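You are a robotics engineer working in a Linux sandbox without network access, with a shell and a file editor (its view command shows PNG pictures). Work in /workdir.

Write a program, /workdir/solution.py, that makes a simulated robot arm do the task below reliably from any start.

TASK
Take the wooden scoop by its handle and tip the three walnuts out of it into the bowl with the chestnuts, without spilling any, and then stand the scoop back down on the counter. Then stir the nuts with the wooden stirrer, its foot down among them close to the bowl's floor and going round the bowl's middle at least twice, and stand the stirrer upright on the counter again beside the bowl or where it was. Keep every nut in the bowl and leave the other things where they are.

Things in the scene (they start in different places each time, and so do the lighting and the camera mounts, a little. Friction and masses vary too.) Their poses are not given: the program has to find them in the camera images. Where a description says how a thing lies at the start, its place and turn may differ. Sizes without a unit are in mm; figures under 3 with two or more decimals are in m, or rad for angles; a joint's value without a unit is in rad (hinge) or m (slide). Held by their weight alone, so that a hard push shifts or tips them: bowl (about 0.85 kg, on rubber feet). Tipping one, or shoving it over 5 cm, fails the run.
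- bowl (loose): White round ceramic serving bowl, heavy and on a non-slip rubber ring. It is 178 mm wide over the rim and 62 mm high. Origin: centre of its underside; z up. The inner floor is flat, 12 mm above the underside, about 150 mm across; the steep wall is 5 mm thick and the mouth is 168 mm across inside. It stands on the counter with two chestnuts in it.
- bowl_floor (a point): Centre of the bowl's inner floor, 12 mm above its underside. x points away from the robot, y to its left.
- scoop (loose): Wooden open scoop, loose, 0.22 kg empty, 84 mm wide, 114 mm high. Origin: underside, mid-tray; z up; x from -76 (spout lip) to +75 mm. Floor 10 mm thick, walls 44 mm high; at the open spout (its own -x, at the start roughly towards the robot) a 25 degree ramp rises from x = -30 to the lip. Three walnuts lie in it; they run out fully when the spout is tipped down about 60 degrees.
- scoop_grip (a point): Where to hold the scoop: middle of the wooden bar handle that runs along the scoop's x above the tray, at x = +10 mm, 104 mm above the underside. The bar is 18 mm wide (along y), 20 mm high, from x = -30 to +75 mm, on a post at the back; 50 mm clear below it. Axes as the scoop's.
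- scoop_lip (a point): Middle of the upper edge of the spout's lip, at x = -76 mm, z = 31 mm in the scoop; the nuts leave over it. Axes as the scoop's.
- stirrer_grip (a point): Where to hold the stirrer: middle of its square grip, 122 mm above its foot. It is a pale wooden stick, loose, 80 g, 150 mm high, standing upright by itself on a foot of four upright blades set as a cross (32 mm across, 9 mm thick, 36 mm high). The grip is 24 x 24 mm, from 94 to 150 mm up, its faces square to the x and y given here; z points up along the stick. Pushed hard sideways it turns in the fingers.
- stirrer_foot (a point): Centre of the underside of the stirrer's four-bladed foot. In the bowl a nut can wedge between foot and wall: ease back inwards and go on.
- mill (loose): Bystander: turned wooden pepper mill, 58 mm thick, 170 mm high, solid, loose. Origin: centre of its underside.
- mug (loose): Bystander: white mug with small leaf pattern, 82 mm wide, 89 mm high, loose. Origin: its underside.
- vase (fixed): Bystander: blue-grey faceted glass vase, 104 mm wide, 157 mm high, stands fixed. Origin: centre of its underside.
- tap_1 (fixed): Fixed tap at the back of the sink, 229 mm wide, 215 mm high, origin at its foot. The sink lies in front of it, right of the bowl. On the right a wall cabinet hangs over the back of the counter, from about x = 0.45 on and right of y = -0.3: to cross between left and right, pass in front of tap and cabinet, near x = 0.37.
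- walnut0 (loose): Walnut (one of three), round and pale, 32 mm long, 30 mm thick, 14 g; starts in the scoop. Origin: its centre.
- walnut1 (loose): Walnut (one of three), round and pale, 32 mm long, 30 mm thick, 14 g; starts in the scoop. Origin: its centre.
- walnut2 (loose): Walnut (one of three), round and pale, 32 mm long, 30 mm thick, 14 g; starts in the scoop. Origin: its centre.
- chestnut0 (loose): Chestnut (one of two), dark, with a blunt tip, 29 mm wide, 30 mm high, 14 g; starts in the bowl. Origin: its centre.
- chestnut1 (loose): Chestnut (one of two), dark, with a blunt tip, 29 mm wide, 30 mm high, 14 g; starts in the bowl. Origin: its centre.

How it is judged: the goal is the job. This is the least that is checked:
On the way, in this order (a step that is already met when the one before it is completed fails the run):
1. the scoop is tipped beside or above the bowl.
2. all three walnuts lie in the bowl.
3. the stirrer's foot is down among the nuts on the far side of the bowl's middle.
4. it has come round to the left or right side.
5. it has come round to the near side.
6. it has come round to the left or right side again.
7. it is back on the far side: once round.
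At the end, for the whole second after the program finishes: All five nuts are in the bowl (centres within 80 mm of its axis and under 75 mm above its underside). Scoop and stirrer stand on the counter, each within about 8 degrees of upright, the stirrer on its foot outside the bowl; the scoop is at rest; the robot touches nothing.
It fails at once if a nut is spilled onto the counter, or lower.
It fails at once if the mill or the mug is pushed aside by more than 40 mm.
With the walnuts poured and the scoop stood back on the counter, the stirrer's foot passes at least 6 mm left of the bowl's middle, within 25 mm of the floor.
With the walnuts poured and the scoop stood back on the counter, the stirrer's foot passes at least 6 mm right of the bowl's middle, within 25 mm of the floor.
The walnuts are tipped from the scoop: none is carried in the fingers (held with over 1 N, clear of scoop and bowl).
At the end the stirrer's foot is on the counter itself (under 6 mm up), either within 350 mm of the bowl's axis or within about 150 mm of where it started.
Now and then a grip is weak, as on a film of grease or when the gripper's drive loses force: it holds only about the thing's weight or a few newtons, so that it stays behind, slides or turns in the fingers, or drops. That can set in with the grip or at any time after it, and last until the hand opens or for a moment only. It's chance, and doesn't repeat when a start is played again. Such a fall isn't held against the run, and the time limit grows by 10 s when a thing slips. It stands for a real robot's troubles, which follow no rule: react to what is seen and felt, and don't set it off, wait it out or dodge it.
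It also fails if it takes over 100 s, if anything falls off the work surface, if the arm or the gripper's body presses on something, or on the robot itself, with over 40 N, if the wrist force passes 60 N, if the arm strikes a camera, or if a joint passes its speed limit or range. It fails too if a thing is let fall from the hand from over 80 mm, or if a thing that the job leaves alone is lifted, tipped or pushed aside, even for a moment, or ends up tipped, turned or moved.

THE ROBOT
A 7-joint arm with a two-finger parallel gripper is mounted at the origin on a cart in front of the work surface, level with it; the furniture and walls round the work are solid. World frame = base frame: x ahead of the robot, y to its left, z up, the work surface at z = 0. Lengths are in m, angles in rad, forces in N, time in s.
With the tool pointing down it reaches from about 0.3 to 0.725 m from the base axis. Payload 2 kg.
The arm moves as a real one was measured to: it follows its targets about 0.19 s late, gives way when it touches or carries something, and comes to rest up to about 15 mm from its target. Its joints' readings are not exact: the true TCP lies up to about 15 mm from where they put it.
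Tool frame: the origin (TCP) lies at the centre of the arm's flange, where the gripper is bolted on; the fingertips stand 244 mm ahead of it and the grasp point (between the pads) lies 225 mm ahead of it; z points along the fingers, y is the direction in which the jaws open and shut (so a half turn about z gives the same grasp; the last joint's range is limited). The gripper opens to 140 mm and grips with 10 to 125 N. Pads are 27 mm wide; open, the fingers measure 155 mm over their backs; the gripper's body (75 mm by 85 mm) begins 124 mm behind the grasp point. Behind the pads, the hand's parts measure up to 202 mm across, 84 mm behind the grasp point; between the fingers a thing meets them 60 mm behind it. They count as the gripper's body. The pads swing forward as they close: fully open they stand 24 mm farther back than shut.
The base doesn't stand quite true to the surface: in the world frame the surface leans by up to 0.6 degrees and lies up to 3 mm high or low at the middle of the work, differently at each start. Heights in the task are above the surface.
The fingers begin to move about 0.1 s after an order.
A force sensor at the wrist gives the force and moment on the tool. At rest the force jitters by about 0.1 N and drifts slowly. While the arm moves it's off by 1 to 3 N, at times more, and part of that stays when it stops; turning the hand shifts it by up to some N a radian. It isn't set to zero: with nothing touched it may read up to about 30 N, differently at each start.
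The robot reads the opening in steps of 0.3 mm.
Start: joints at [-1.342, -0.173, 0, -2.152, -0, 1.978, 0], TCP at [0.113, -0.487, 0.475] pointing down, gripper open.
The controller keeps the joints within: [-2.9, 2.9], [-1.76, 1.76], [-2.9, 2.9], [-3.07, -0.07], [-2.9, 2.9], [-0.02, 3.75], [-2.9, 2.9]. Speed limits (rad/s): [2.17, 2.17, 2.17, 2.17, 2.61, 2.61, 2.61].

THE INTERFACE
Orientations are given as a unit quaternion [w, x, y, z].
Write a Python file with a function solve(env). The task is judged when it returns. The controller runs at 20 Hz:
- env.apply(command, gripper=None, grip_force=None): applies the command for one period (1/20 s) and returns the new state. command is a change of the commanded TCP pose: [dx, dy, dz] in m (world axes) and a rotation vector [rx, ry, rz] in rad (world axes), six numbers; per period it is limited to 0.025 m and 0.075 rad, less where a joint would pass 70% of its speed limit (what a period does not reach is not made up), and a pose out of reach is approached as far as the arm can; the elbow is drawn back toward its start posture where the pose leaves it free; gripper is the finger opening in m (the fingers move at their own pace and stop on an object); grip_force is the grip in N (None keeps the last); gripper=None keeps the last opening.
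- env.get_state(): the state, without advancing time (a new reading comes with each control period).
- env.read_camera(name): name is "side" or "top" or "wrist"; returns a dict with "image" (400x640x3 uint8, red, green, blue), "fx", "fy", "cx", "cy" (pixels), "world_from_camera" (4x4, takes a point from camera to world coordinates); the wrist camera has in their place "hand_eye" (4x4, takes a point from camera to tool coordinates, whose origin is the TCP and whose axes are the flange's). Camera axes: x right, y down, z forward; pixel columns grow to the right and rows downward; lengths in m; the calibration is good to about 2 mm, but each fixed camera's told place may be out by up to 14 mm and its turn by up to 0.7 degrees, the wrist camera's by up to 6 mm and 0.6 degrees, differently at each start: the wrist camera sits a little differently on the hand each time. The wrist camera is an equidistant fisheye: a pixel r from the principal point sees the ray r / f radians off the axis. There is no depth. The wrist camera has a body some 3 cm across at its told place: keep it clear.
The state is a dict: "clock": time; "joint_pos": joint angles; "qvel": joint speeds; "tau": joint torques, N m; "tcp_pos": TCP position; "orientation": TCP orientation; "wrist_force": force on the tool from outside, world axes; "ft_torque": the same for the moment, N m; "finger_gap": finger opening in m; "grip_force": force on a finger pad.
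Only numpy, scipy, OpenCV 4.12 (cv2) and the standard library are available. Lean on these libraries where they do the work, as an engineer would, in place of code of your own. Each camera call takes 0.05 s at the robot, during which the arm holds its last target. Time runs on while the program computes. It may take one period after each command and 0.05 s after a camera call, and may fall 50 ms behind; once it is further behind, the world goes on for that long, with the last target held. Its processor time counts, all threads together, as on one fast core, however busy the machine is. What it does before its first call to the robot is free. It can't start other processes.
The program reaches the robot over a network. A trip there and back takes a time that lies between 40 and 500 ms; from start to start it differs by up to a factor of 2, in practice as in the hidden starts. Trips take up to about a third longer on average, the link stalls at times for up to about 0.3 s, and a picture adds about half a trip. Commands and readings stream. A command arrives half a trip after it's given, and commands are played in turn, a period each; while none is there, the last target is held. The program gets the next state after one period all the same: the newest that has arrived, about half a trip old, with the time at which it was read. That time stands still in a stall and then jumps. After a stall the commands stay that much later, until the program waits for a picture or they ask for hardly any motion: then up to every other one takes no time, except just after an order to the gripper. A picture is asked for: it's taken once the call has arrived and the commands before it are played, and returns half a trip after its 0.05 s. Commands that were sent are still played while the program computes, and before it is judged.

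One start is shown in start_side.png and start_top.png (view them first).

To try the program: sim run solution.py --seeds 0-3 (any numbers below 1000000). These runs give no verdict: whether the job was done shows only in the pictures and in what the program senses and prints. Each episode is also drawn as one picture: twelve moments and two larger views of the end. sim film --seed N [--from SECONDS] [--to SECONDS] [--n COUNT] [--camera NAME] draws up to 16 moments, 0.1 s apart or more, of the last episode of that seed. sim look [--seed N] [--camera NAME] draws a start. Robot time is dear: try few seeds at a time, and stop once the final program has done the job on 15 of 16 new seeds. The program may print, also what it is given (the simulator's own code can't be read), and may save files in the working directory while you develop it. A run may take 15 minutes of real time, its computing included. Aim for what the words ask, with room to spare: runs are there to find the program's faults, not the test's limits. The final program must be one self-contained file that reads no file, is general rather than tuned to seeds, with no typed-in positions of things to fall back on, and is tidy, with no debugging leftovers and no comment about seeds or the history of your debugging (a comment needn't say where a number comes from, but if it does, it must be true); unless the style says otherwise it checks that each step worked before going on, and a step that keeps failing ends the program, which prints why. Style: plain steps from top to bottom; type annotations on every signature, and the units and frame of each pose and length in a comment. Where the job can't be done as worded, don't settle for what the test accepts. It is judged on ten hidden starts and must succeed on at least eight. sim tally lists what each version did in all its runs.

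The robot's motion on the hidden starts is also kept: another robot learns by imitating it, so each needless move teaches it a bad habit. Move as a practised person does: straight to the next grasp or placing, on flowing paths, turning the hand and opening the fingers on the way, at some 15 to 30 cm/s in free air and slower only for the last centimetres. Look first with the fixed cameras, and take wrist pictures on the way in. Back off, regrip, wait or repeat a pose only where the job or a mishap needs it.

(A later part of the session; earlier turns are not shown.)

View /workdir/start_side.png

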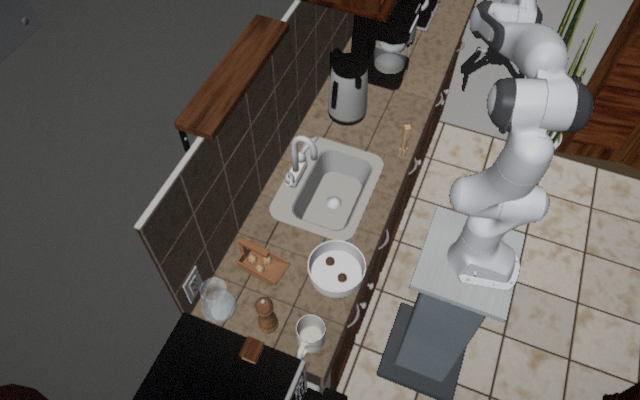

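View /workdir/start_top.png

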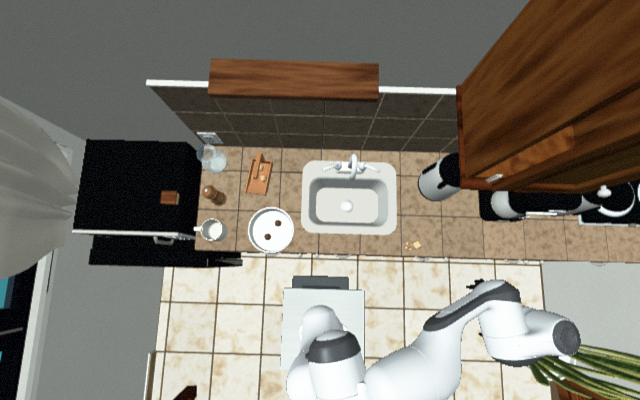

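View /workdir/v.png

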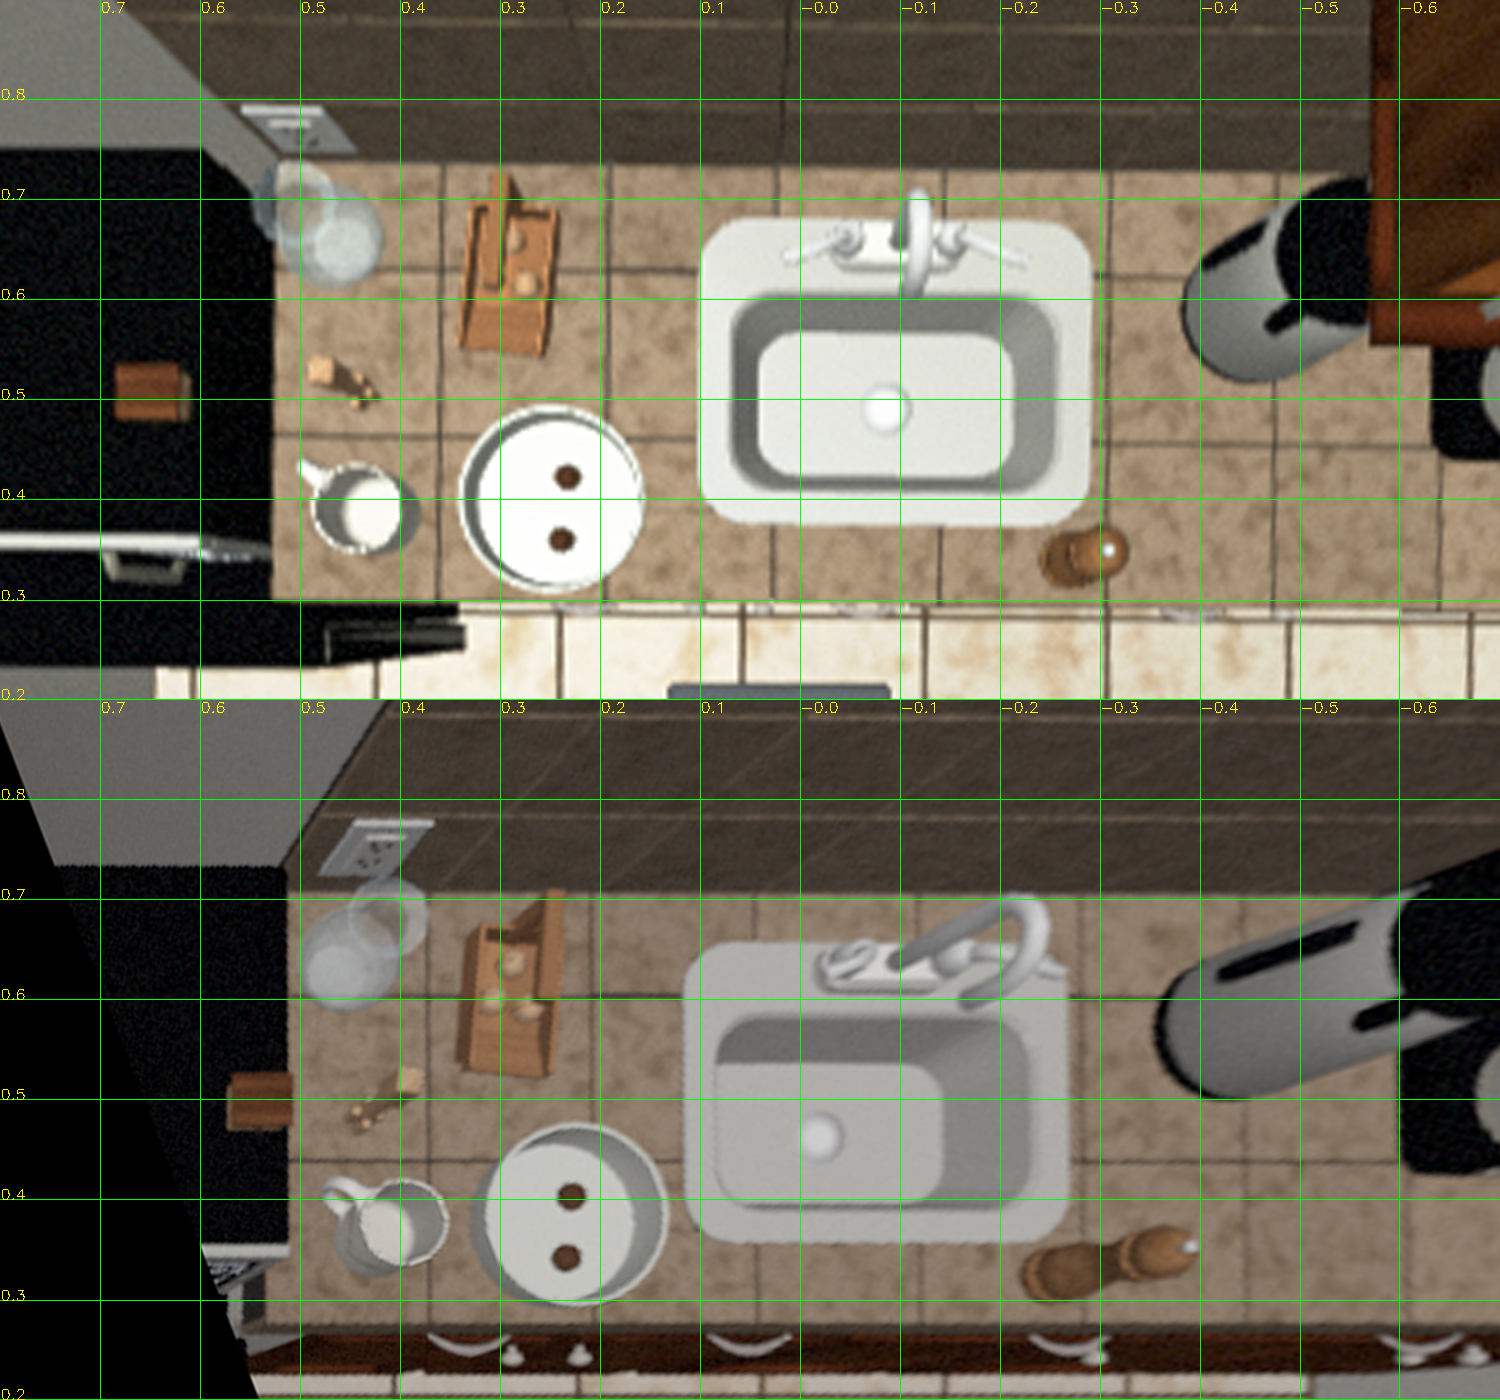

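```bash
cd /workdir; python3 -c "
import pickle,cv2,numpy as np
d=pickle.load(open('data/g1.pkl','rb'))
cv2.imwrite('v.png',np.vstack([cv2.resize((255*(d[n]['image']/255.)**0.6).astype('u1'),None,fx=2,fy=2,interpolation=cv2.INTER_CUBIC) for n in ('top','side')])[...,::-1])
"
```

View /workdir/v.png

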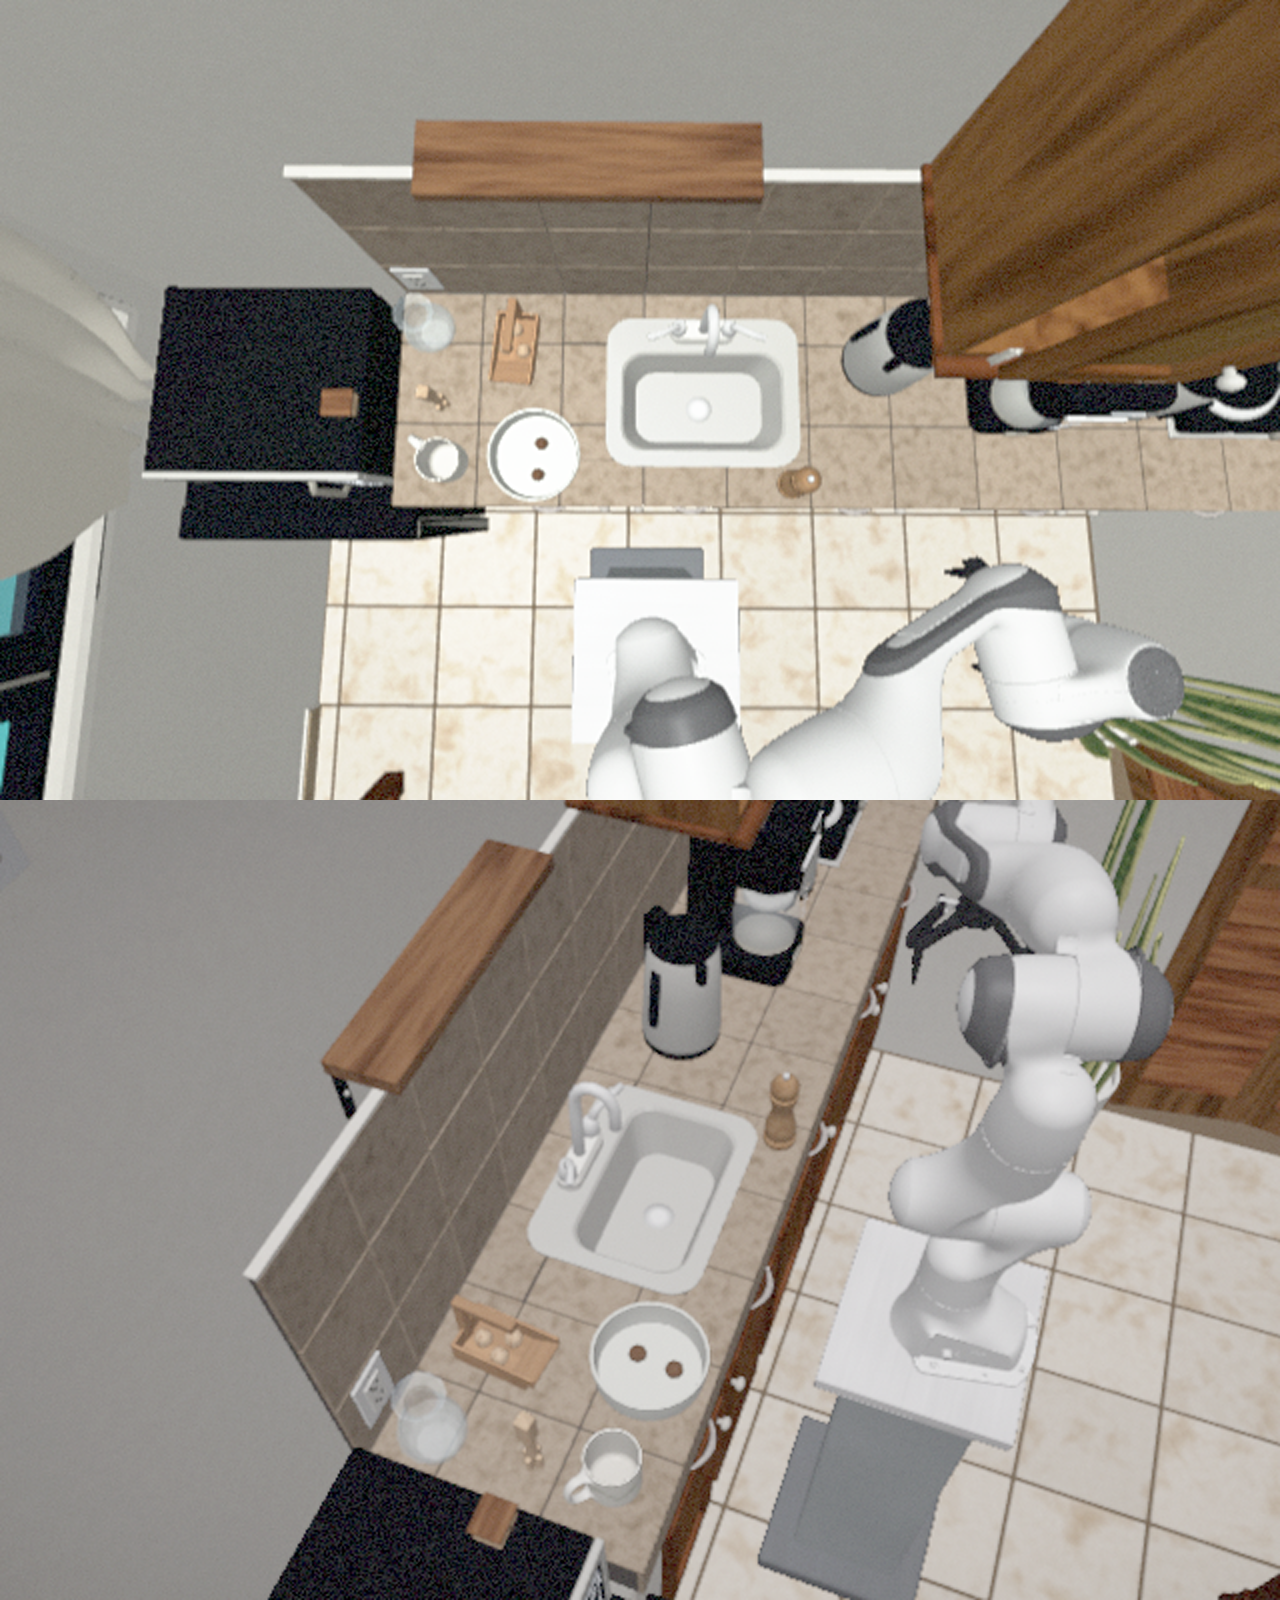

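```bash
cd /workdir; cat > tri.py <<'E'
import pickle,numpy as np
d=pickle.load(open('data/g1.pkl','rb'))
def ray(c,u,v):
    T=c['world_from_camera']; r=T[:3,:3]@np.array([(u-c['cx'])/c['fx'],(v-c['cy'])/c['fy'],1]); return T[:3,3],r/np.linalg.norm(r)
def tri(a,b):
    o1,r1=ray(d['top'],a[0]/2,a[1]/2); o2,r2=ray(d['side'],b[0]/2,(b[1]-800)/2)
    t=np.linalg.lstsq(np.c_[r1,-r2],o2-o1,rcond=None)[0]; return (o1+t[0]*r1).round(3),(o2+t[1]*r2).round(3)
for n,a,b in [('shelf L',(412,195),(398,1085)),('shelf R',(763,198),(552,855)),('walltop',(285,176),(255,1277)),('micro back',(372,290),(357,1448)),('micro front',(358,478),(605,1540)),('block',(320,416),(518,1505)),('cab',(936,375),(752,845)),('stirrer',(423,392),(524,1420)),('mill',(815,479),(786,1076)),('spout',(710,352),(616,1130)),('counter corner',(393,505),(645,1575))]: print(n,*tri(a,b))
E
python3 tri.py
cat > kin.py <<'E'
import numpy as np
from scipy.spatial.transform import Rotation as R
DH=[(0,.333,0),(0,0,-np.pi/2),(0,.316,np.pi/2),(.0825,0,np.pi/2),(-.0825,.384,-np.pi/2),(0,0,np.pi/2),(.088,0,np.pi/2)]
def fk(q):
    T=np.eye(4);Ts=[]
    for (a,d,al),t in zip(DH,q):
        ca,sa,c,s=np.cos(al),np.sin(al),np.cos(t),np.sin(t)
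        T=T@np.array([[c,-s,0,a],[s*ca,c*ca,-sa,-d*sa],[s*sa,c*sa,ca,d*ca],[0,0,0,1]]);Ts.append(T)
    F=T.copy();F[:3,3]+=.107*T[:3,2];return F,Ts
q0=np.array([-1.342,-0.173,0,-2.152,0,1.978,0])
def ik(p,Rm,q,n=60):
    q=q.copy()
    for _ in range(n):
        F,Ts=fk(q);J=np.array([np.r_[np.cross(T[:3,2],F[:3,3]-T[:3,3]),T[:3,2]] for T in Ts]).T
        e=np.r_[p-F[:3,3],R.from_matrix(Rm@F[:3,:3].T).as_rotvec()]
        Ji=J.T@np.linalg.inv(J@J.T+1e-4*np.eye(6)); dq=Ji@e+(np.eye(7)-Ji@J)@(0.1*(q0-q)*[0,0,1,0,0,0,0]);q+=dq*min(1,.3/abs(dq).max())
    return q
if __name__=='__main__':
    print(fk(q0)[0].round(3))
    for b in [(0.39,0.18),(0.39,0.31),(0.37,0.24)]:
      for yaw in (-30,-45,-60):
        q=np.array([.5,0,0,-2,0,2,.5])
        for t in (0,35,70):
            S=R.from_euler('ZY',[yaw,-t],degrees=True).as_matrix()
            lip=np.r_[np.array(b)+.025*np.array([np.cos(np.radians(yaw)),np.sin(np.radians(yaw))]),.1]
            p=lip+S@[.086,0,.073+.225]; q=ik(p,S@np.diag([1,-1,-1]),q); print(b,yaw,t,p.round(2),q.round(2),fk(q)[1][4][:3,3].round(2))
E
python3 kin.py
```

```text
shelf L [0.662 0.307 0.619] [0.641 0.305 0.608]
shelf R [ 0.663 -0.115  0.605] [ 0.648 -0.117  0.598]
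walltop [0.744 0.521 0.507] [0.722 0.519 0.495]
micro back [0.708 0.547 0.114] [0.684 0.544 0.105]
micro front [0.348 0.548 0.126] [0.323 0.544 0.123]
block [0.447 0.575 0.235] [0.419 0.571 0.229]
cab [ 0.464 -0.356  0.498] [ 0.448 -0.358  0.496]
stirrer [0.506 0.436 0.126] [0.486 0.433 0.122]
mill [ 0.344 -0.289  0.11 ] [ 0.335 -0.291  0.11 ]
spout [ 0.591 -0.104  0.079] [ 0.571 -0.107  0.075]
counter corner [ 0.3    0.533 -0.023] [ 0.275  0.529 -0.025]
[[ 0.227 -0.974 -0.     0.113]
 [-0.974 -0.227  0.001 -0.487]
 [-0.001  0.    -1.     0.475]
 [ 0.     0.     0.     1.   ]]
(0.39, 0.18) -30 0 [0.49 0.12 0.4 ] [ 0.26 -0.1  -0.01 -2.27 -0.    2.18  0.77] [0.4 0.1 0.5]
(0.39, 0.18) -30 35 [0.32 0.22 0.39] [ 0.58 -0.46  0.04 -2.68 -0.78  2.34  1.66] [0.23 0.17 0.49]
(0.39, 0.18) -30 70 [0.19 0.29 0.28] [ 1.18 -0.19  0.04 -2.73 -1.23  1.77  2.54] [0.1  0.29 0.39]
(0.39, 0.18) -45 0 [0.47 0.1  0.4 ] [ 0.22 -0.16 -0.01 -2.35 -0.    2.18  1.  ] [0.38 0.08 0.5 ]
(0.39, 0.18) -45 35 [0.34 0.23 0.39] [ 0.64 -0.37  0.04 -2.57 -0.73  2.14  1.88] [0.25 0.2  0.5 ]
(0.39, 0.18) -45 70 [0.23 0.34 0.28] [ 1.17  0.02  0.02 -2.48 -1.04  1.62  2.56] [0.14 0.36 0.39]
(0.39, 0.18) -60 0 [0.45 0.08 0.4 ] [ 0.19 -0.24 -0.01 -2.43 -0.    2.19  1.24] [0.36 0.07 0.5 ]
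(0.39, 0.18) -60 35 [0.35 0.25 0.39] [ 0.66 -0.27  0.03 -2.46 -0.65  1.98  2.07] [0.27 0.23 0.51]
(0.39, 0.18) -60 70 [0.28 0.38 0.28] [ 1.11  0.21  0.02 -2.21 -0.89  1.48  2.57] [0.2  0.42 0.39]
(0.39, 0.31) -30 0 [0.49 0.25 0.4 ] [ 0.48  0.04 -0.   -2.11  0.    2.15  1.01] [0.41 0.21 0.51]
(0.39, 0.31) -30 35 [0.32 0.35 0.39] [ 0.86 -0.17  0.02 -2.38 -0.75  2.18  1.85] [0.25 0.3  0.5 ]
(0.39, 0.31) -30 70 [0.19 0.42 0.28] [ 1.31  0.14  0.02 -2.34 -1.14  1.67  2.5 ] [0.1  0.42 0.39]
(0.39, 0.31) -45 0 [0.47 0.23 0.4 ] [ 0.46 -0.04 -0.   -2.2  -0.    2.17  1.24] [0.39 0.19 0.5 ]
(0.39, 0.31) -45 35 [0.34 0.36 0.39] [ 0.88 -0.08  0.02 -2.26 -0.67  2.    2.03] [0.26 0.33 0.5 ]
(0.39, 0.31) -45 70 [0.23 0.47 0.28] [ 1.28  0.33  0.01 -2.05 -0.97  1.5   2.49] [0.14 0.49 0.39]
(0.39, 0.31) -60 0 [0.45 0.21 0.4 ] [ 0.45 -0.12 -0.   -2.3  -0.    2.18  1.49] [0.37 0.18 0.5 ]
(0.39, 0.31) -60 35 [0.35 0.38 0.39] [ 0.89  0.01  0.02 -2.13 -0.59  1.84  2.2 ] [0.28 0.36 0.51]
(0.39, 0.31) -60 70 [0.28 0.51 0.28] [ 1.23  0.52  0.01 -1.74 -0.83  1.31  2.49] [0.19 0.55 0.39]
(0.37, 0.24) -30 0 [0.47 0.18 0.4 ] [ 0.38 -0.1  -0.   -2.28 -0.    2.18  0.9 ] [0.38 0.15 0.5 ]
(0.37, 0.24) -30 35 [0.3  0.28 0.39] [ 0.76 -0.38  0.04 -2.59 -0.76  2.23  1.79] [0.22 0.23 0.49]
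(0.37, 0.24) -30 70 [0.17 0.35 0.28] [ 1.31 -0.05  0.03 -2.57 -1.14  1.7   2.54] [0.08 0.35 0.39]
(0.37, 0.24) -45 0 [0.45 0.16 0.4 ] [ 0.35 -0.17 -0.   -2.36 -0.    2.18  1.13] [0.37 0.13 0.5 ]
(0.37, 0.24) -45 35 [0.32 0.29 0.39] [ 0.8  -0.28  0.03 -2.48 -0.69  2.05  1.99] [0.24 0.26 0.5 ]
(0.37, 0.24) -45 70 [0.21 0.4  0.28] [ 1.27  0.15  0.02 -2.31 -0.97  1.55  2.55] [0.12 0.42 0.39]
(0.37, 0.24) -60 0 [0.43 0.14 0.4 ] [ 0.33 -0.26 -0.   -2.44 -0.    2.19  1.37] [0.34 0.12 0.5 ]
(0.37, 0.24) -60 35 [0.33 0.31 0.39] [ 0.81 -0.18  0.03 -2.36 -0.61  1.9   2.16] [0.26 0.29 0.51]
(0.37, 0.24) -60 70 [0.26 0.44 0.28] [ 1.2   0.33  0.01 -2.03 -0.83  1.39  2.56] [0.18 0.48 0.39]
```

```bash
cd /workdir; python3 -c "
import cv2,numpy as np
rows=[]
for s in (2,6,10,11,15,20,22,25):
    im=cv2.imread(f'looks/top_{s}.png')[130:275,175:465].astype('f4')+4
    L=np.log(cv2.GaussianBlur(im,(0,0),.6)); B,G,R=L[...,0],L[...,1],L[...,2]
    a=R-G; b=G-B
    a-=np.median(a[40:120,40:260][(a[40:120,40:260]>.08)]); b-=np.median(b[40:120,40:260][b[40:120,40:260]>.08])
    f=lambda x:cv2.cvtColor(np.clip(128+x*500,0,255).astype('u1'),8)
    rows.append(cv2.resize(np.hstack([im.clip(0,255).astype('u1'),f(a),f(b),f(b-a)]),None,fx=1.5,fy=1.5,interpolation=cv2.INTER_NEAREST))
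cv2.imwrite('v.png',np.vstack(rows))
"
```

View /workdir/v.png

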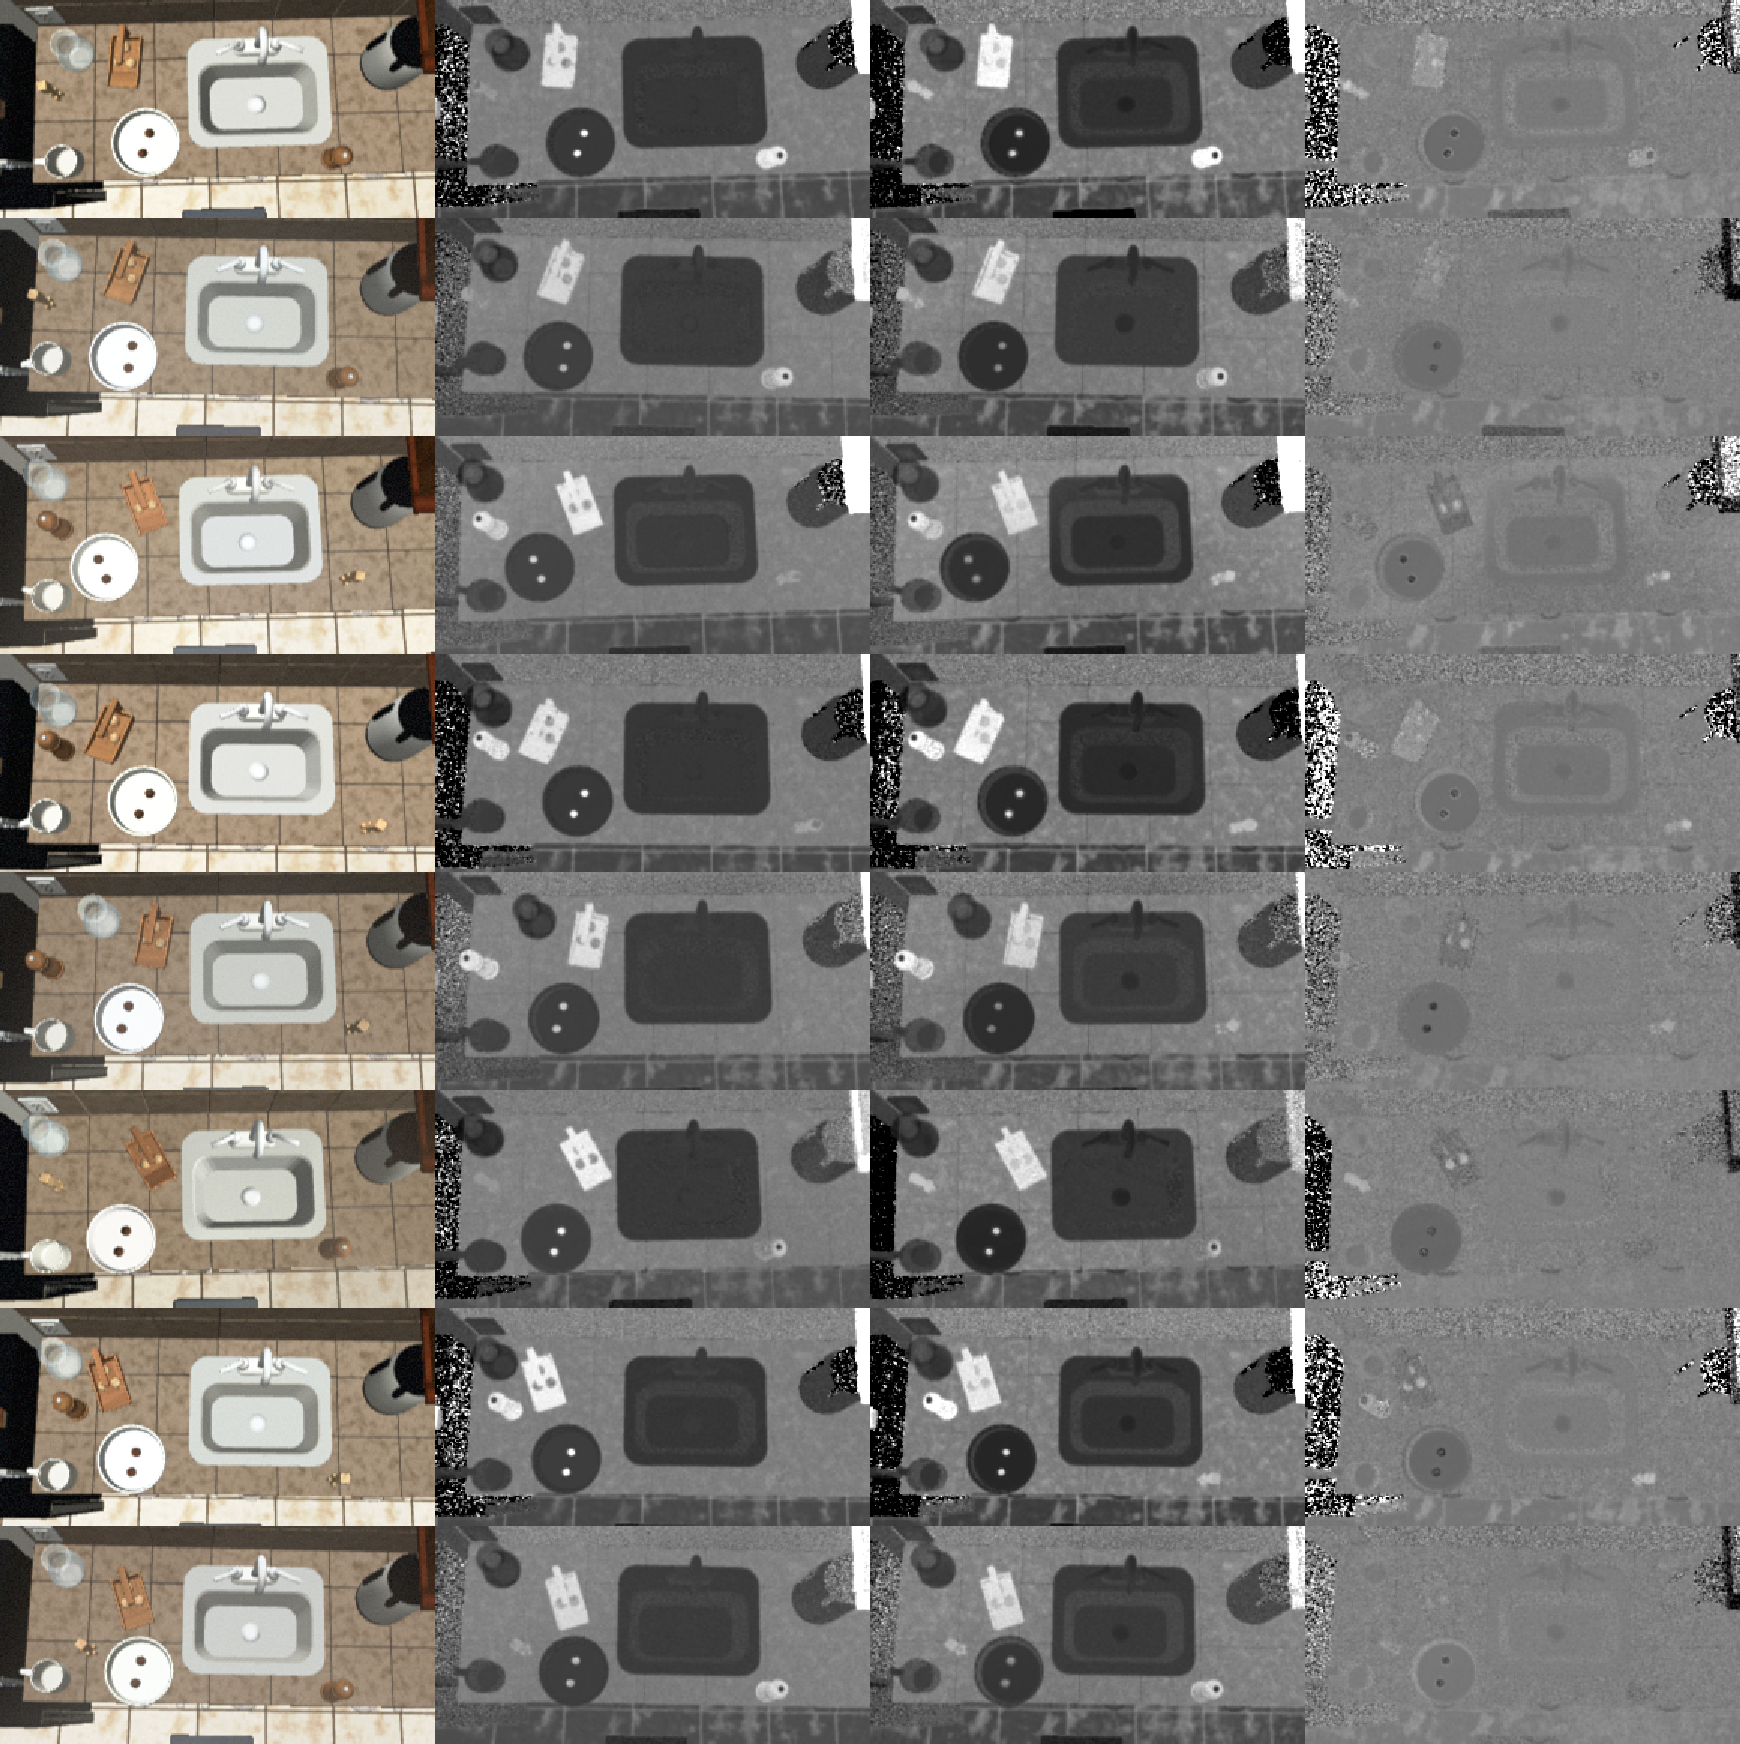

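```bash
cd /workdir; cat > coarse.py <<'E'
import cv2, numpy as np
RES=0.003
GX,GY=np.meshgrid(np.arange(0.24,0.78,RES),np.arange(-0.56,0.60,RES),indexing='ij')
def chroma(im,sig=0.7):
    L=np.log(cv2.GaussianBlur(im.astype('f4'),(0,0),sig)+4)
    return np.dstack([L[...,0]-L[...,1],L[...,1]-L[...,2],L.mean(2)])
def plan(c,f,z):
    T=c['world_from_camera']; p=(np.dstack([GX,GY,np.full_like(GX,z)])-T[:3,3])@T[:3,:3]
    return cv2.remap(f,(c['fx']*p[...,0]/p[...,2]+c['cx']).astype('f4'),(c['fy']*p[...,1]/p[...,2]+c['cy']).astype('f4'),cv2.INTER_LINEAR)
def blob(f,r,halo):
    n=int((r+halo)/RES)+1; d=np.hypot(*np.mgrid[-n:n+1,-n:n+1])*RES
    i=d<=r; o=(d>r+0.003)&(d<=r+halo)
    return cv2.filter2D(f,-1,(i/i.sum()-o/o.sum()).astype('f4'))
def peak(s,ok):
    k=np.argmax(np.where(ok,s,-9)); return np.array([GX.flat[k],GY.flat[k]]),s.flat[k]
def survey(c):
    f=chroma(c['image']); g=plan(c,f,0); on=(GX>.31)&(GX<.70)&(GY>-.48)&(GY<.51)
    v=g[on]; counter=np.median(v,0); white=np.median(v[v[:,2]>np.percentile(v[:,2],85)],0)
    n=(f-white)/(counter-white); lit=f[...,2]>counter[2]-1.2
    red,yel=np.where(lit,n[...,0],1).astype('f4'),np.where(lit,n[...,1],1).astype('f4')
    pale=np.clip((0.8-red)/.5,0,1); orange=np.clip((red-1.2)/.5,0,1); straw=np.clip(yel-1-0.55*np.abs(red-1.2),-.0,.4)
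    out={}
    w=plan(c,pale,.05); out['bowl']=peak(blob(w,.088,.015),on)
    o=plan(c,orange,.035); best=(None,-9)
    u,v=np.mgrid[-35:36,-35:36]*RES
    for yaw in np.radians(np.arange(-80,81,4)):
        a,b=abs(u*np.cos(yaw)+v*np.sin(yaw)),abs(-u*np.sin(yaw)+v*np.cos(yaw))
        i=(a<.076)&(b<.042); h=(a<.09)&(b<.056)&~i
        p,s=peak(cv2.filter2D(o,-1,(i/i.sum()-h/h.sum()).astype('f4')),on)
        if s>best[1]: best=(np.r_[p,yaw],s)
    out['scoop']=best
    far=lambda p,r:np.hypot(GX-p[0],GY-p[1])>r
    free=on&far(out['bowl'][0],.1)&far(best[0],.07)
    col=lambda f,zs:np.mean([plan(c,f,z) for z in zs],0)
    out['mill']=peak(blob(col(orange,(.02,.08,.14)),.025,.02),free&far(best[0],.09))
    s=blob(col(straw,(.02,.07,.11,.145)),.012,.018); ok=free&far(out['mill'][0],.06)
    out['stirrer']=peak(s,ok); out['second']=peak(s,ok&far(out['stirrer'][0],.04))
    out['vase']=peak(blob(col(pale,(.03,.07,.11)),.048,.02),free&(GX>.47)&(GY>.2))
    return out
if __name__=='__main__':
    import pickle,time
    c=pickle.load(open('data/g1.pkl','rb'))['top']; ims=[]
    for s in range(2,26):
        c['image']=cv2.imread(f'looks/top_{s}.png')[...,::-1].copy(); t=time.process_time(); o=survey(c)
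        print(s,round(time.process_time()-t,2),' '.join(f'{k}{v[0].round(2)} {v[1]:.2f}' for k,v in o.items()))
        im=plan(c,c['image'],0)[...,::-1].copy()
        for k,col in zip(o,[(255,0,0),(0,255,0),(0,0,255),(0,255,255),(0,0,0),(255,0,255)]):
            p=o[k][0]; q=(int((p[1]+.56)/RES),int((p[0]-.24)/RES)); cv2.circle(im,q,3,col,-1)
        ims.append(im[::-1,::-1])
    cv2.imwrite('v.png',np.vstack([np.hstack(ims[i:i+4]) for i in range(0,24,4)]))
E
python3 coarse.py
```

View /workdir/v.png

```text
2 0.46 bowl[0.41 0.22] 0.89 scoop[ 0.63  0.28 -0.07] 0.70 mill[ 0.36 -0.26] 0.64 stirrer[0.35 0.13] 0.17 second[ 0.34 -0.16] 0.17 vase[0.64 0.41] 0.66
3 0.42 bowl[0.41 0.22] 0.87 scoop[ 0.55  0.33 -0.35] 0.70 mill[ 0.38 -0.33] 0.64 stirrer[0.47 0.45] 0.21 second[0.34 0.13] 0.18 vase[0.66 0.45] 0.58
4 0.39 bowl[0.39 0.29] 0.81 scoop[ 0.59  0.28 -0.07] 0.71 mill[0.51 0.44] 0.59 stirrer[ 0.37 -0.35] 0.21 second[0.31 0.15] 0.19 vase[0.63 0.47] 0.57
5 0.38 bowl[0.39 0.3 ] 0.79 scoop[ 0.58  0.25 -0.42] 0.71 mill[ 0.34 -0.24] 0.65 stirrer[0.57 0.39] 0.22 second[0.33 0.14] 0.18 vase[0.64 0.46] 0.60
6 0.39 bowl[0.42 0.28] 0.86 scoop[ 0.64  0.28 -0.35] 0.67 mill[ 0.36 -0.27] 0.64 stirrer[ 0.33 -0.15] 0.17 second[0.7  0.39] 0.13 vase[0.66 0.44] 0.64
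7 0.34 bowl[0.43 0.3 ] 0.76 scoop[0.64 0.24 0.14] 0.67 mill[0.51 0.47] 0.54 stirrer[0.33 0.04] 0.19 second[0.32 0.32] 0.18 vase[0.67 0.44] 0.63
8 0.4 bowl[0.39 0.33] 0.80 scoop[ 0.6   0.27 -0.14] 0.75 mill[ 0.35 -0.26] 0.64 stirrer[0.33 0.15] 0.18 second[0.53 0.42] 0.17 vase[0.62 0.44] 0.65
9 0.38 bowl[0.41 0.23] 0.90 scoop[0.6  0.32 0.07] 0.80 mill[ 0.34 -0.28] 0.64 stirrer[0.5  0.45] 0.22 second[0.34 0.13] 0.18 vase[0.66 0.44] 0.57
10 0.38 bowl[0.44 0.33] 0.90 scoop[0.61 0.23 0.35] 0.75 mill[0.54 0.45] 0.50 stirrer[0.31 0.49] 0.20 second[ 0.4 -0.3] 0.17 vase[0.65 0.47] 0.58
11 0.36 bowl[0.4  0.23] 0.84 scoop[ 0.58  0.33 -0.42] 0.67 mill[0.54 0.45] 0.57 stirrer[ 0.32 -0.35] 0.20 second[0.32 0.14] 0.18 vase[0.63 0.45] 0.60
12 0.4 bowl[0.4  0.33] 0.72 scoop[ 0.6   0.25 -0.49] 0.74 mill[0.51 0.45] 0.61 stirrer[ 0.35 -0.29] 0.21 second[0.34 0.15] 0.16 vase[0.67 0.46] 0.56
13 0.38 bowl[0.43 0.31] 0.85 scoop[ 0.61  0.33 -0.49] 0.60 mill[0.51 0.45] 0.55 stirrer[ 0.34 -0.17] 0.16 second[0.56 0.12] 0.13 vase[0.67 0.46] 0.57
14 0.42 bowl[0.4 0.3] 0.85 scoop[0.59 0.29 0.07] 0.69 mill[0.49 0.44] 0.57 stirrer[ 0.44 -0.39] 0.19 second[0.53 0.13] 0.16 vase[0.63 0.46] 0.58
15 0.41 bowl[0.4  0.27] 0.78 scoop[ 0.61  0.21 -0.14] 0.70 mill[0.53 0.48] 0.55 stirrer[ 0.32 -0.16] 0.14 second[0.55 0.13] 0.14 vase[0.65 0.34] 0.66
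16 0.37 bowl[0.41 0.26] 0.83 scoop[0.62 0.18 0.35] 0.79 mill[0.57 0.46] 0.60 stirrer[ 0.33 -0.16] 0.18 second[0.35 0.13] 0.18 vase[0.58 0.34] 0.73
17 0.36 bowl[0.43 0.27] 0.80 scoop[0.62 0.31 0.14] 0.72 mill[0.51 0.48] 0.55 stirrer[ 0.32 -0.3 ] 0.15 second[ 0.34 -0.16] 0.13 vase[0.66 0.46] 0.59
18 0.37 bowl[0.4  0.25] 0.88 scoop[ 0.62  0.2  -0.14] 0.73 mill[0.56 0.45] 0.58 stirrer[ 0.44 -0.39] 0.17 second[0.53 0.17] 0.13 vase[0.65 0.45] 0.59
19 0.37 bowl[0.39 0.3 ] 0.83 scoop[ 0.59  0.28 -0.35] 0.73 mill[0.53 0.46] 0.61 stirrer[ 0.35 -0.31] 0.19 second[ 0.32 -0.15] 0.17 vase[0.63 0.45] 0.63
20 0.4 bowl[0.39 0.29] 0.83 scoop[0.6  0.21 0.49] 0.73 mill[ 0.36 -0.28] 0.42 stirrer[0.41 0.18] 0.17 second[ 0.33 -0.14] 0.15 vase[0.65 0.47] 0.57
21 0.36 bowl[0.43 0.27] 0.91 scoop[ 0.61  0.34 -0.84] 0.72 mill[ 0.34 -0.24] 0.65 stirrer[ 0.31 -0.13] 0.14 second[ 0.35 -0.16] 0.13 vase[0.65 0.46] 0.58
22 0.4 bowl[0.38 0.26] 0.85 scoop[0.59 0.33 0.35] 0.77 mill[0.52 0.41] 0.62 stirrer[ 0.33 -0.27] 0.21 second[0.32 0.14] 0.18 vase[0.64 0.44] 0.62
23 0.4 bowl[0.43 0.3 ] 0.89 scoop[ 0.64  0.33 -0.14] 0.70 mill[0.54 0.47] 0.62 stirrer[ 0.41 -0.32] 0.18 second[0.35 0.16] 0.16 vase[0.68 0.47] 0.57
24 0.43 bowl[0.43 0.26] 0.85 scoop[ 0.62  0.3  -0.07] 0.69 mill[ 0.36 -0.27] 0.64 stirrer[0.33 0.28] 0.22 second[0.33 0.  ] 0.19 vase[0.67 0.45] 0.59
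25 0.42 bowl[0.4  0.24] 0.79 scoop[0.59 0.26 0.28] 0.77 mill[ 0.35 -0.26] 0.65 stirrer[0.46 0.37] 0.16 second[ 0.33 -0.14] 0.13 vase[0.67 0.43] 0.63
```

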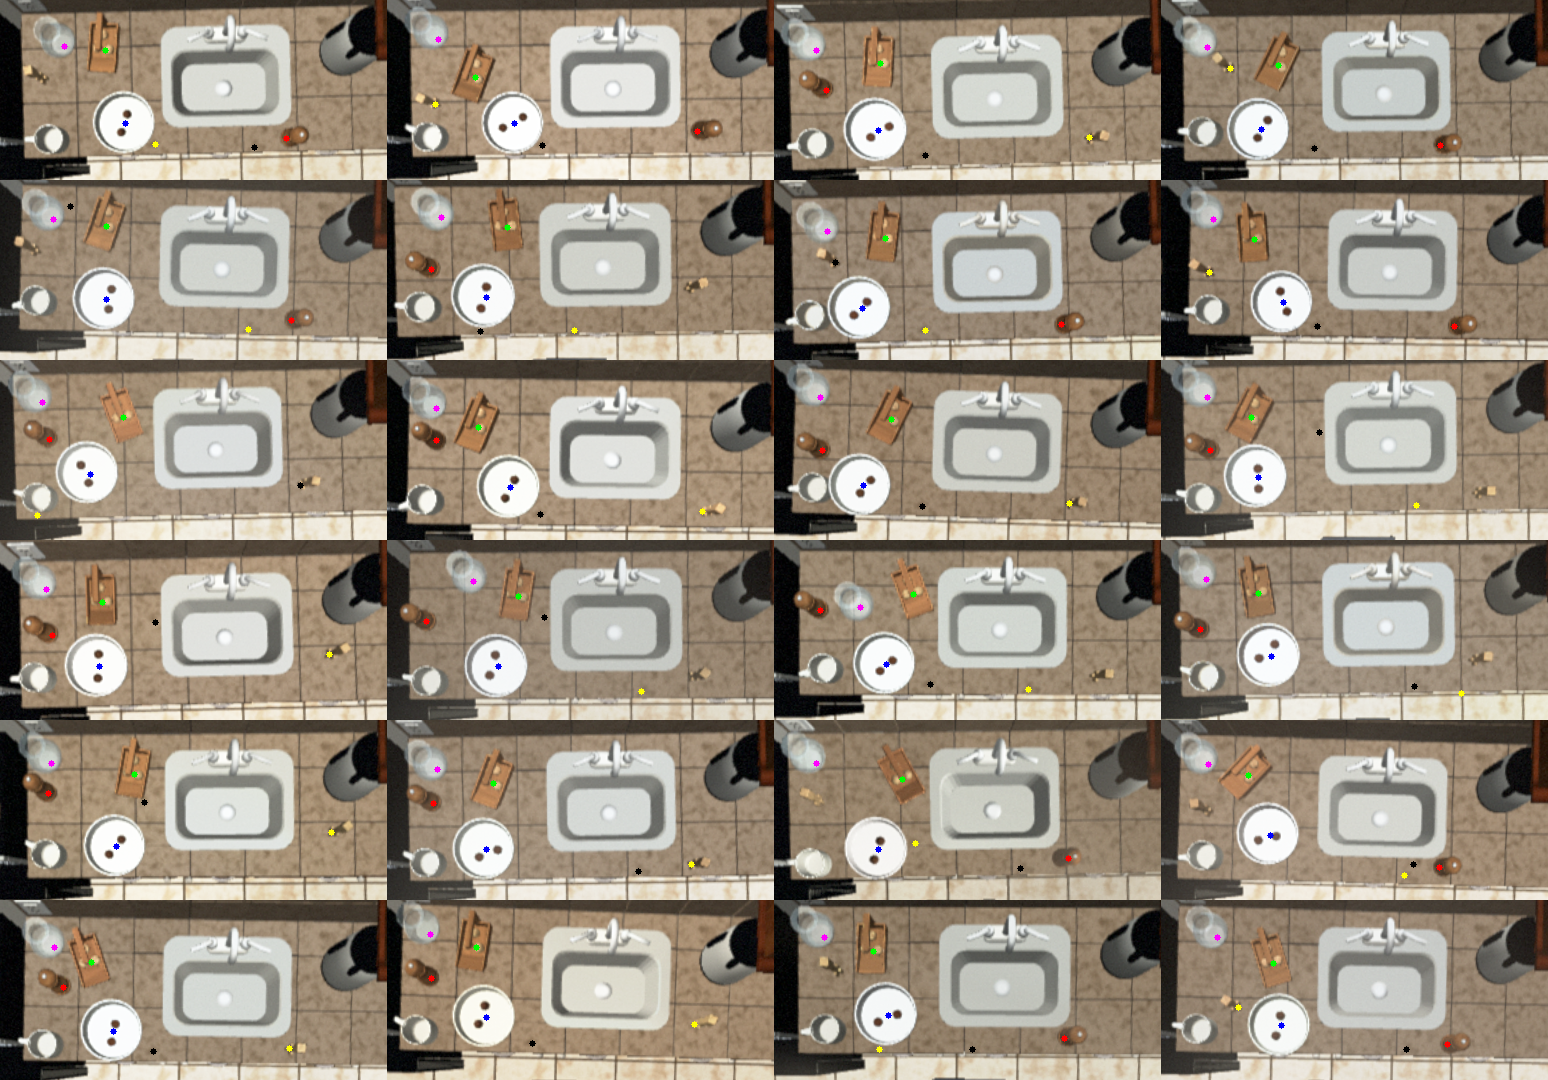

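```bash
cd /workdir; python3 - <<'E'
s=open('coarse.py').read()
s=s.replace("straw=np.clip(yel-1-0.55*np.abs(red-1.2),-.0,.4)","""m=(lit&(abs(red-1)<.35)&(abs(yel-1)<.4)).astype('f4'); sm=lambda x:cv2.blur(x*m,(31,31))/(cv2.blur(m,(31,31))+1e-3)
    dr,dy=red-sm(red),yel-sm(yel); straw=np.clip(dy-0.5*np.maximum(dr,0),0,.3)*(red<1.7)""")
s=s.replace("s=blob(col(straw,(.02,.07,.11,.145)),.012,.018)","s=blob(col(straw,(.02,.07,.11,.145)),.012,.018)")
open('coarse.py','w').write(s)
E
python3 coarse.py | sed 's/bowl.*mill/mill/;s/vase.*//'
```

```text
2 0.4 mill[ 0.36 -0.26] 0.64 stirrer[0.54 0.47] 0.18 second[0.35 0.13] 0.10 
3 0.38 mill[ 0.38 -0.33] 0.64 stirrer[0.47 0.45] 0.19 second[0.34 0.13] 0.10 
4 0.36 mill[0.51 0.44] 0.59 stirrer[ 0.36 -0.35] 0.18 second[0.31 0.15] 0.10 
5 0.32 mill[ 0.34 -0.24] 0.65 stirrer[0.57 0.39] 0.18 second[0.57 0.03] 0.11 
6 0.34 mill[ 0.36 -0.27] 0.64 stirrer[0.57 0.49] 0.15 second[ 0.33 -0.15] 0.08 
7 0.35 mill[0.51 0.47] 0.54 stirrer[ 0.45 -0.31] 0.17 second[0.35 0.16] 0.12 
8 0.38 mill[ 0.35 -0.26] 0.64 stirrer[0.56 0.05] 0.14 second[0.33 0.15] 0.10 
9 0.4 mill[ 0.34 -0.28] 0.64 stirrer[0.5  0.45] 0.17 second[ 0.32 -0.16] 0.10 
10 0.36 mill[0.54 0.45] 0.50 stirrer[ 0.41 -0.31] 0.18 second[0.56 0.07] 0.10 
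11 0.37 mill[0.54 0.45] 0.57 stirrer[ 0.33 -0.36] 0.17 second[0.32 0.14] 0.10 
12 0.41 mill[0.51 0.45] 0.61 stirrer[ 0.35 -0.29] 0.18 second[ 0.32 -0.14] 0.09 
13 0.41 mill[0.51 0.45] 0.55 stirrer[ 0.38 -0.35] 0.16 second[ 0.34 -0.17] 0.08 
14 0.39 mill[0.49 0.44] 0.57 stirrer[ 0.44 -0.39] 0.18 second[0.55 0.04] 0.10 
15 0.41 mill[0.53 0.48] 0.55 stirrer[ 0.37 -0.32] 0.15 second[ 0.33 -0.16] 0.08 
16 0.36 mill[0.57 0.46] 0.60 stirrer[ 0.37 -0.36] 0.17 second[0.35 0.13] 0.12 
17 0.38 mill[0.51 0.48] 0.55 stirrer[0.59 0.04] 0.14 second[ 0.42 -0.34] 0.13 
18 0.35 mill[0.56 0.45] 0.58 stirrer[ 0.44 -0.39] 0.19 second[0.58 0.  ] 0.08 
19 0.36 mill[0.53 0.46] 0.61 stirrer[ 0.35 -0.32] 0.18 second[ 0.32 -0.15] 0.09 
20 0.37 mill[ 0.36 -0.28] 0.42 stirrer[0.53 0.46] 0.17 second[0.41 0.18] 0.09 
21 0.38 mill[ 0.34 -0.24] 0.65 stirrer[0.5  0.45] 0.15 second[ 0.59 -0.48] 0.07 
22 0.36 mill[0.52 0.41] 0.62 stirrer[ 0.33 -0.27] 0.17 second[0.32 0.14] 0.09 
23 0.38 mill[0.54 0.47] 0.62 stirrer[ 0.41 -0.33] 0.16 second[0.35 0.16] 0.08 
24 0.36 mill[ 0.36 -0.27] 0.64 stirrer[0.56 0.41] 0.15 second[0.35 0.13] 0.13 
25 0.38 mill[ 0.35 -0.26] 0.65 stirrer[0.46 0.37] 0.18 second[ 0.33 -0.13] 0.08
```

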